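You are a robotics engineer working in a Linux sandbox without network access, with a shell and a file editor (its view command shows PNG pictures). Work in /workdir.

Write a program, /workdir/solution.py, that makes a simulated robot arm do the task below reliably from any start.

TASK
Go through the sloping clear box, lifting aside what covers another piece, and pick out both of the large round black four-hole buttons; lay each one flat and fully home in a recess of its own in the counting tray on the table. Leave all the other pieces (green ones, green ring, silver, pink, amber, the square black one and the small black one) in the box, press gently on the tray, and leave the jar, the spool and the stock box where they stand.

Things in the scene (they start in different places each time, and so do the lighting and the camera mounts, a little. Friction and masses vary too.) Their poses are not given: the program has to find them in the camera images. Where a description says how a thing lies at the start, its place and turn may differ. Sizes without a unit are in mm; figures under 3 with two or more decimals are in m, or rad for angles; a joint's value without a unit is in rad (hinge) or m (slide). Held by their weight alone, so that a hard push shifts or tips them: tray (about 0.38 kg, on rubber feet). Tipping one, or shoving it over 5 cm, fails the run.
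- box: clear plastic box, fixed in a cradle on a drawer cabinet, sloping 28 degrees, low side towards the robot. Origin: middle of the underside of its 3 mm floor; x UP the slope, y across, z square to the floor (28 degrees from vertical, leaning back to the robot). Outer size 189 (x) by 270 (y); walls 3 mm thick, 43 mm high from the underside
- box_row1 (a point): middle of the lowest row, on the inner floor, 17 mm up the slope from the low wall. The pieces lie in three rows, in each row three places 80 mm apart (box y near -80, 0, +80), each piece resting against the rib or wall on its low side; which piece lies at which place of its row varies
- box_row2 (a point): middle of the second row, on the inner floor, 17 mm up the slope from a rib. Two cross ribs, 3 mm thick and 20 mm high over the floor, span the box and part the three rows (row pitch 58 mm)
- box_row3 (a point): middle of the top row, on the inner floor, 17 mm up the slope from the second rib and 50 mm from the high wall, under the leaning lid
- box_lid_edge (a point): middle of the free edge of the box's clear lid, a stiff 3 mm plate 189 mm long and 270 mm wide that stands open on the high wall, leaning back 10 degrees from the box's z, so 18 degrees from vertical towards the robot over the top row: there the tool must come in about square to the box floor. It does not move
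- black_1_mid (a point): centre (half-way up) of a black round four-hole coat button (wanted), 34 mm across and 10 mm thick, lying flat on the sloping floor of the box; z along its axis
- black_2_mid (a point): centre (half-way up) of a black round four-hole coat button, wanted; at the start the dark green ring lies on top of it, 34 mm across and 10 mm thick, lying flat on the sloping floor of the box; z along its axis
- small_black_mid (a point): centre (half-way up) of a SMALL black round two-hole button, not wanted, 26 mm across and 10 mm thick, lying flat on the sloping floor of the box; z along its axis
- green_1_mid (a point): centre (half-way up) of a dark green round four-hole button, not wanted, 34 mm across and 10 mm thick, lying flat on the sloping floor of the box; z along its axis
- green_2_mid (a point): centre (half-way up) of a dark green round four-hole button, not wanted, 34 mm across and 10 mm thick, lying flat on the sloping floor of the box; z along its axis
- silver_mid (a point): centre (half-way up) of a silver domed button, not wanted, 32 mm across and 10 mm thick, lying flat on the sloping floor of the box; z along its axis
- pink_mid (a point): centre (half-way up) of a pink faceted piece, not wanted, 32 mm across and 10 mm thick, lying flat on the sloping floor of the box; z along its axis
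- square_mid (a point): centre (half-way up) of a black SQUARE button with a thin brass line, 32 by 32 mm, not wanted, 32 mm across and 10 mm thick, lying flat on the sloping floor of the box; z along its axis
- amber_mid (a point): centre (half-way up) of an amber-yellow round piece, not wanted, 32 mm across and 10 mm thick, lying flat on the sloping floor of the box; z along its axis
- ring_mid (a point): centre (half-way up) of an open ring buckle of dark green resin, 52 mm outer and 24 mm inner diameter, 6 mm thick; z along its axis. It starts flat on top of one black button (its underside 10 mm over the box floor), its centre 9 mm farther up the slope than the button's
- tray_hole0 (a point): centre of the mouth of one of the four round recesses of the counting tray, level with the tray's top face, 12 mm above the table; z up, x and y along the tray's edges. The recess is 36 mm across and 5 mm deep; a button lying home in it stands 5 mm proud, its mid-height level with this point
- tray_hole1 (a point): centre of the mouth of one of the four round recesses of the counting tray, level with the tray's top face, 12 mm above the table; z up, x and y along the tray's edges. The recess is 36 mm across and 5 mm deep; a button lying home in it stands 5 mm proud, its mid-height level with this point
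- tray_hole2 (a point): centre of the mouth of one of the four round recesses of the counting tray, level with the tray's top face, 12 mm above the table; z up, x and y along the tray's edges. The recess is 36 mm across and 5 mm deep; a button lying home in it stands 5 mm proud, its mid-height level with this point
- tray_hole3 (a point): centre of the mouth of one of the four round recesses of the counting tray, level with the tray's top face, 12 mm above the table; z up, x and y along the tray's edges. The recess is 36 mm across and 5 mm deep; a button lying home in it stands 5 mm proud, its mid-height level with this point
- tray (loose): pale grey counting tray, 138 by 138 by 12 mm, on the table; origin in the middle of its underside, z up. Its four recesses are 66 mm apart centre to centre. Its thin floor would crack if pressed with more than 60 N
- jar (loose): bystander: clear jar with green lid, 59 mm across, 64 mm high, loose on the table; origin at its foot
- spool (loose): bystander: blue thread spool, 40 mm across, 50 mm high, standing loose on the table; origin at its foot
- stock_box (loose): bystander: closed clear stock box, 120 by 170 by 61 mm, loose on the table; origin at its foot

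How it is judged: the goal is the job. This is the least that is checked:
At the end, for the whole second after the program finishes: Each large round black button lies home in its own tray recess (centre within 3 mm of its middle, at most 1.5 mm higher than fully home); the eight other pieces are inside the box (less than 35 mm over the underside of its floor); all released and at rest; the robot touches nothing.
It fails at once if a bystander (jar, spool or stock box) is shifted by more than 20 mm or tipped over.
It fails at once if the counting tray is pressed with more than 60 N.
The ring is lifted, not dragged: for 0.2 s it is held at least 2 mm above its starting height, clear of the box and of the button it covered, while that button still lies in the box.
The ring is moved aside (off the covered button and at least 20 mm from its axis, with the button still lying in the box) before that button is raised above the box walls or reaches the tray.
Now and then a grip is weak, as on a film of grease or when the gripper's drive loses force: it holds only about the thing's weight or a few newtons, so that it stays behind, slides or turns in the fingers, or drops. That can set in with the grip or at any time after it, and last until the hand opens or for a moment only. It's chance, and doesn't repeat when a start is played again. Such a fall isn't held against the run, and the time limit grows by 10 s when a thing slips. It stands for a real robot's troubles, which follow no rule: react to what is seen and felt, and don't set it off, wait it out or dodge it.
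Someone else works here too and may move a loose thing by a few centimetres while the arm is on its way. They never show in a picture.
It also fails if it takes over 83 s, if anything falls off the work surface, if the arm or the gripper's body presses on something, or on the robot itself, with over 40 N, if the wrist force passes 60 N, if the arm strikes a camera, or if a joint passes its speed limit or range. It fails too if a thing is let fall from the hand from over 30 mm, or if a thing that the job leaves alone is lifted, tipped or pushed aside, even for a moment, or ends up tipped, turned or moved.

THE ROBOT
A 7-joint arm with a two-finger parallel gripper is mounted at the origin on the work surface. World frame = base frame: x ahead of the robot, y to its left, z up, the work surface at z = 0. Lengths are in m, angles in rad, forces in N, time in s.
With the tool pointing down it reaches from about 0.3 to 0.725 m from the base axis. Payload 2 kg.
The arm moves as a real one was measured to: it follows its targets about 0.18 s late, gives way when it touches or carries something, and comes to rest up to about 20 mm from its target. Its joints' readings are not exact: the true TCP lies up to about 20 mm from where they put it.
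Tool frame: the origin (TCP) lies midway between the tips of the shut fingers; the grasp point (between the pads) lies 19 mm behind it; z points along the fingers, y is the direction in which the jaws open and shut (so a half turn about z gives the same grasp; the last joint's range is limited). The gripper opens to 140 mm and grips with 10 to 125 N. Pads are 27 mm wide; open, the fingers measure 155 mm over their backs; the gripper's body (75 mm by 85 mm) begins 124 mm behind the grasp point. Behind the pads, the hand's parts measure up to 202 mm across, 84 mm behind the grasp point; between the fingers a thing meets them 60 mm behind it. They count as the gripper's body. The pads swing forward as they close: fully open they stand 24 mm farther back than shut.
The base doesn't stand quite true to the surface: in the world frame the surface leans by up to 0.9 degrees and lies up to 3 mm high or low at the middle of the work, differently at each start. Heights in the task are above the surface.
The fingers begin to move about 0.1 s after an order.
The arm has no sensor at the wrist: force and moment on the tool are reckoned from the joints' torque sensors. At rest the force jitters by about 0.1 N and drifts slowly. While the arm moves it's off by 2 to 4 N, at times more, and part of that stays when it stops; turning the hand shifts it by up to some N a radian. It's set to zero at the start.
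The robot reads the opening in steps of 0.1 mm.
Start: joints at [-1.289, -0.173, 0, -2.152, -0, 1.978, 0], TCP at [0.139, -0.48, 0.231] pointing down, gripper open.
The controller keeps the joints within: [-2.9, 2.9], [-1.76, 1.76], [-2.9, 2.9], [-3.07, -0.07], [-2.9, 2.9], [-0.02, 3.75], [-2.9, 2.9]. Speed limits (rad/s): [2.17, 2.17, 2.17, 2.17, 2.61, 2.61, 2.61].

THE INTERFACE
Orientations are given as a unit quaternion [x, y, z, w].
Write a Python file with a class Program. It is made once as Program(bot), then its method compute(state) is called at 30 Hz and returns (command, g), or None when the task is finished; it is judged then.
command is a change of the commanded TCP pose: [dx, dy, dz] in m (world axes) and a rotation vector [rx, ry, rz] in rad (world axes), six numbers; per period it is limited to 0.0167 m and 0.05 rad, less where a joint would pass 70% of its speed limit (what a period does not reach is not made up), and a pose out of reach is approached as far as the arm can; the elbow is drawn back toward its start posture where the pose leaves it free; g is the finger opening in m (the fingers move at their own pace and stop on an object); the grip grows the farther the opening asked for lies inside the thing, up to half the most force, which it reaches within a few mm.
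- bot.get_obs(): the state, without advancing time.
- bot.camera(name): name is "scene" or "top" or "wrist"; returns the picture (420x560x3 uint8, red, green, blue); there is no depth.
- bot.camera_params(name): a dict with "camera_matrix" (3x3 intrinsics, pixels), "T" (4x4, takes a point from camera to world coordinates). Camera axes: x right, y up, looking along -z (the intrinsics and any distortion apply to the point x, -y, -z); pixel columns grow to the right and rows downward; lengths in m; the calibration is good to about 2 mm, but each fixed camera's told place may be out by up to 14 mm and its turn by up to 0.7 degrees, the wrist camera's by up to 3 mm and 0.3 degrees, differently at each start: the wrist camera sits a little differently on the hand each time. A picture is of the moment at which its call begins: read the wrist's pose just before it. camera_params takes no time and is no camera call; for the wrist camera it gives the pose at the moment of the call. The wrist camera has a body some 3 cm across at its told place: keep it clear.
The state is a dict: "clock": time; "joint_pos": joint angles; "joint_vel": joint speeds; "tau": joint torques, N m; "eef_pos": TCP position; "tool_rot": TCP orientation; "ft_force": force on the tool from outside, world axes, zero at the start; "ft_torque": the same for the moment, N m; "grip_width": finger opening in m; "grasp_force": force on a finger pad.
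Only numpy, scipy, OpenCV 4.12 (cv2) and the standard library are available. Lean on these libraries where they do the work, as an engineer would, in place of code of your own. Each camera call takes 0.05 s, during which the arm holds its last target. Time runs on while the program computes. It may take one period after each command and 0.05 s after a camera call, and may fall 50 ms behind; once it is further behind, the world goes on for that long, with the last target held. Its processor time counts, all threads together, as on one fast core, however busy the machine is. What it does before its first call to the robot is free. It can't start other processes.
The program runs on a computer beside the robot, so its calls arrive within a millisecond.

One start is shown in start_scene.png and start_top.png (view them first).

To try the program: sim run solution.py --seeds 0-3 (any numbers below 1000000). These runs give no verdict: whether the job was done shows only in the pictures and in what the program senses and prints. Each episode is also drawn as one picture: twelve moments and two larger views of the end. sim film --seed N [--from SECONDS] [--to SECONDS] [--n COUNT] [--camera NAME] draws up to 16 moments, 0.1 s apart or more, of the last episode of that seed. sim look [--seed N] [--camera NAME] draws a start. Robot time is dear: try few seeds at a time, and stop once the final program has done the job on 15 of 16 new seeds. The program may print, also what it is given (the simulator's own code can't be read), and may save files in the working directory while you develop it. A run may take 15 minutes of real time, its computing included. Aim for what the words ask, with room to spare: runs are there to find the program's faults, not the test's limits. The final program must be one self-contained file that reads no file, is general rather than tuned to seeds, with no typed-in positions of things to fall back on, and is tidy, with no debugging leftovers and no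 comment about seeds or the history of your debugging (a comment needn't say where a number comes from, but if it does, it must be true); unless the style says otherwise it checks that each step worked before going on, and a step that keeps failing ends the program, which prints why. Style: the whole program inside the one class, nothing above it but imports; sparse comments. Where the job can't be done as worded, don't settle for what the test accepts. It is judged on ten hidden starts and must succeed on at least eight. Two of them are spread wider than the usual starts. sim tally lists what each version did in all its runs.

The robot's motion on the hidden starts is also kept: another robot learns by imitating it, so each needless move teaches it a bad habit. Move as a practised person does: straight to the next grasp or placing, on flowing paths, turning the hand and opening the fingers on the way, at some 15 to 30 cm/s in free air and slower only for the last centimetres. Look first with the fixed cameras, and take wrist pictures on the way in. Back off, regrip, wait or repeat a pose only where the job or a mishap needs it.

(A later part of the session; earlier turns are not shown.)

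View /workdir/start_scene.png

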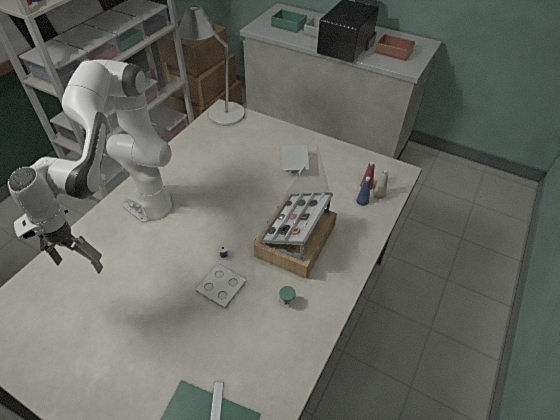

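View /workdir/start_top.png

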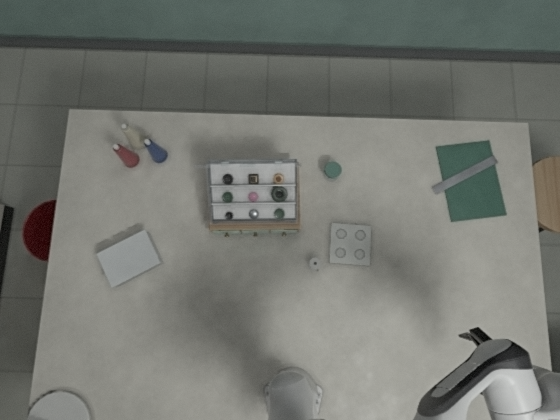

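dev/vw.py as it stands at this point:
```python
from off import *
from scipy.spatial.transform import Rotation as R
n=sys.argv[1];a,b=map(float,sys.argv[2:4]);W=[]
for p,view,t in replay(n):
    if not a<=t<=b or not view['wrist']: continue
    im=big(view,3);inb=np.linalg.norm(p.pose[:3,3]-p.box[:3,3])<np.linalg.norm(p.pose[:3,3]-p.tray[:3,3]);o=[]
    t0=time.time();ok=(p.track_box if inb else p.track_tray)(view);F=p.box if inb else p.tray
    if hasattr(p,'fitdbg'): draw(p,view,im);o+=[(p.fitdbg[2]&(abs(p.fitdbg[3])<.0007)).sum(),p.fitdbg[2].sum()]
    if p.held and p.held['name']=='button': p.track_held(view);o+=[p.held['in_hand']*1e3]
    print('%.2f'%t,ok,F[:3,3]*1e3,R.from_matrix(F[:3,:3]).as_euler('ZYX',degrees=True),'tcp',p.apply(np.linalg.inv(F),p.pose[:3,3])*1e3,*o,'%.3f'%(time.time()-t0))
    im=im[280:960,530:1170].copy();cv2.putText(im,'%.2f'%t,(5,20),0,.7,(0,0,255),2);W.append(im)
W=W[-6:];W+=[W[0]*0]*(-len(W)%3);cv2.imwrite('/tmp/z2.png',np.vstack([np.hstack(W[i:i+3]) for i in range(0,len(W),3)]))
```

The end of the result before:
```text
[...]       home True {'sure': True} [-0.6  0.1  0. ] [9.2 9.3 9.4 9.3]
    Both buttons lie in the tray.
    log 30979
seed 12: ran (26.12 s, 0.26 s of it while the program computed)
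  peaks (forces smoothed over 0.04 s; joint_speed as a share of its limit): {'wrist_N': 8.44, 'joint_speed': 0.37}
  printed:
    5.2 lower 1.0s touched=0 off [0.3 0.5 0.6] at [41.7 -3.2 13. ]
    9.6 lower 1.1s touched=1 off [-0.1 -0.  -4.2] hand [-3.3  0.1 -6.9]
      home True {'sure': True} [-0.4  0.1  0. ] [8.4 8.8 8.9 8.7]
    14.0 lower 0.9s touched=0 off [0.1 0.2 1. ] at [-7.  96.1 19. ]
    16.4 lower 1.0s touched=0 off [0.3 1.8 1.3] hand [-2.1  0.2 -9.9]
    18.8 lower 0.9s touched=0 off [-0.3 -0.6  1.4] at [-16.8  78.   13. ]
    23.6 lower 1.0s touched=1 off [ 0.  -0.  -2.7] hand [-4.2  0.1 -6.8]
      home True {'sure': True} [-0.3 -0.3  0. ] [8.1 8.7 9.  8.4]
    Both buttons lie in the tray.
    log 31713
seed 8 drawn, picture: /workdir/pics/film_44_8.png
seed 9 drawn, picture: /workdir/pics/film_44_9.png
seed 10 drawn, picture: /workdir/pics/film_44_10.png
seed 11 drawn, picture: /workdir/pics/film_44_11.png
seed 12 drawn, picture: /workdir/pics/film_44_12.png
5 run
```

```bash
cd /workdir; python3 dev/vw.py 31713 10 15; cp /tmp/z2.png /tmp/z.png; python3 dev/vw.py 36693 7 10;python3 dev/vw.py 36693 22 29; python3 dev/vw.py 34475 21 24.2
```

View /tmp/z2.png

```text
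11.49 True [594.8 152.6 157.8] [  4.4 -30.1  -1. ] tcp [ -49.  -149.1   87. ] 106 111 0.021
11.74 False [594.8 152.6 157.8] [  4.4 -30.1  -1. ] tcp [-37.  -95.2  95.7] 121 130 0.007
11.99 False [594.8 152.6 157.8] [  4.4 -30.1  -1. ] tcp [-28.1 -40.6 100.4] 124 134 0.008
12.24 False [594.8 152.6 157.8] [  4.4 -30.1  -1. ] tcp [-15.8  23.4 106.1] 127 137 0.010
12.49 True [593.9 153.2 160.1] [  4.2 -30.3  -0.6] tcp [-9.4 78.2 89.7] 148 158 0.010
12.74 True [593.9 152.4 159.5] [  4.3 -30.4  -0.4] tcp [-6.  90.3 77.2] 151 162 0.008
12.99 True [593.6 152.2 159.1] [  4.3 -30.3  -0.4] tcp [-5.4 98.  60.8] 146 155 0.012
13.24 False [593.6 152.2 159.1] [  4.3 -30.3  -0.4] tcp [-5.7 96.4 40.1] 123 131 0.012
13.49 False [593.6 152.2 159.1] [  4.3 -30.3  -0.4] tcp [-7.6 98.4 31.2] 104 112 0.010
14.24 True [590.9 169.5 158.3] [  4.3 -30.3  -0.4] tcp [-4.6 79.3  9.3] 103 107 0.019
14.49 True [591.  169.6 158.5] [  4.3 -30.3  -0.4] tcp [-5.  79.  10.9] 104 111 0.012
14.74 True [592.3 169.9 158.1] [  4.3 -30.3  -0.4] tcp [-4.3 74.3 39.7] 144 149 0.011
14.99 True [592.9 168.9 158.6] [  4.3 -30.3  -0.4] tcp [17.6 39.8 69.1] 178 190 0.008
7.08 True [ 513.8 -388.2   22.9] [16.9  0.1 -0.2] tcp [ 82.5  55.2 142.4] 136 160 [-3.7  0.1 -6.6] 0.013
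7.33 True [ 513.2 -388.8   21.3] [16.9  0.1 -0.2] tcp [ 56.4   3.7 113.8] 146 160 [-3.7  0.1 -6.6] 0.011
7.58 True [ 513.2 -388.5   19.8] [16.9  0.1 -0.2] tcp [ 35.3 -32.8  76.6] 124 137 [-3.7  0.1 -6.6] 0.010
7.83 True [ 513.3 -387.6   19.3] [16.9  0.1 -0.2] tcp [ 34.9 -37.8  44.6] 126 134 [-3.7 -0.  -6.6] 0.013
8.07 True [ 513.6 -387.1   19.4] [17.   0.2 -0.2] tcp [ 33.9 -36.3  27. ] 115 120 [-3.7  0.  -6.6] 0.011
8.32 True [ 513.7 -386.9   19.5] [17.   0.2 -0.3] tcp [ 35.1 -35.1  17.5] 114 120 [-3.7 -0.  -6.6] 0.009
8.57 True [ 513.8 -386.8   19.6] [17.   0.3 -0.3] tcp [ 36.  -34.3  12.8] 112 120 [-3.7  0.  -6.6] 0.009
9.76 True [ 513.9 -386.4   19.5] [17.1  0.3 -0.3] tcp [ 36.2 -34.3  -1.3] 117 120 0.006
22.91 False [636.3 103.  159.4] [  2.9 -28.6  -0.7] tcp [ -62.2 -227.2   74.9] 60 66 [-3.8  0.1 -6.8] 0.023
23.16 True [ 515.6 -384.6   24.4] [17.   0.2 -0.3] tcp [ 91.7 177.5 159.6] 113 120 [-3.9  0.1 -6.8] 0.009
23.41 True [ 514.7 -386.5   24. ] [17.   0.2 -0.3] tcp [ 71.8 118.3 138.7] 111 120 [-3.8  0.1 -6.8] 0.010
23.66 True [ 514.  -387.6   23. ] [17.   0.2 -0.3] tcp [ 50.1  62.8 110. ] 109 120 [-3.9  0.1 -6.8] 0.009
23.91 True [ 514.  -387.3   22.1] [17.2  0.2 -0.3] tcp [36.7 33.3 69.3] 91 97 [-3.9  0.1 -6.8] 0.009
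24.16 True [ 514.3 -386.3   22.7] [17.1  0.2 -0.3] tcp [34.8 28.  38.9] 85 92 [-3.9  0.1 -6.8] 0.009
24.41 True [ 514.6 -385.9   22.5] [17.1  0.2 -0.3] tcp [34.4 30.3 23.5] 77 80 [-3.9  0.1 -6.8] 0.010
24.66 True [ 514.6 -385.7   22.5] [17.2  0.2 -0.3] tcp [36.1 31.6 16.3] 75 80 [-3.8  0.1 -6.8] 0.009
25.91 True [ 514.9 -385.3   22.3] [17.   0.2 -0.2] tcp [36.2 31.9 -3.5] 79 80 0.004
21.02 False [632.8 106.2 156.3] [ 19.8 -28.6  -0.9] tcp [-156.1 -155.   131. ] 34 35 [-3.5 -0.1 -6.7] 0.022
21.27 True [ 454.  -324.3   28. ] [20.7  0.3 -0. ] tcp [ 75.2 143.5 152.4] 67 78 [-3.4 -0.2 -6.7] 0.016
21.52 True [ 454.2 -325.4   29. ] [21.   0.3 -0. ] tcp [ 42.7  96.9 132.9] 71 80 [-3.5 -0.1 -6.7] 0.010
21.77 True [ 454.7 -327.2   25.9] [20.8  0.3 -0. ] tcp [ 46.2  48.5 110.2] 75 81 [-3.5 -0.2 -6.7] 0.011
22.02 True [ 456.  -325.9   25.2] [20.7  0.3 -0. ] tcp [30.4 28.2 48.9] 71 80 [-3.6 -0.3 -6.7] 0.009
22.27 True [ 455.9 -325.2   25.2] [20.9  0.3 -0. ] tcp [33.2 30.7 32.6] 75 80 [-3.5 -0.3 -6.7] 0.012
22.52 True [ 456.1 -324.8   25.5] [20.9  0.3 -0. ] tcp [33.8 30.9 17.6] 74 78 [-3.5 -0.3 -6.7] 0.011
22.77 True [ 456.1 -324.7   25.3] [20.8  0.3 -0.1] tcp [35.1 32.1 13.5] 73 80 [-3.5 -0.3 -6.7] 0.013
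23.02 True [ 456.3 -324.6   25.2] [20.9  0.3 -0.1] tcp [35.9 32.5  9.5] 71 80 [-3.5 -0.3 -6.7] 0.013
24.03 True [ 456.3 -324.3   25. ] [20.8  0.3 -0.1] tcp [36.4 32.4 -4.6] 75 80 0.004
```

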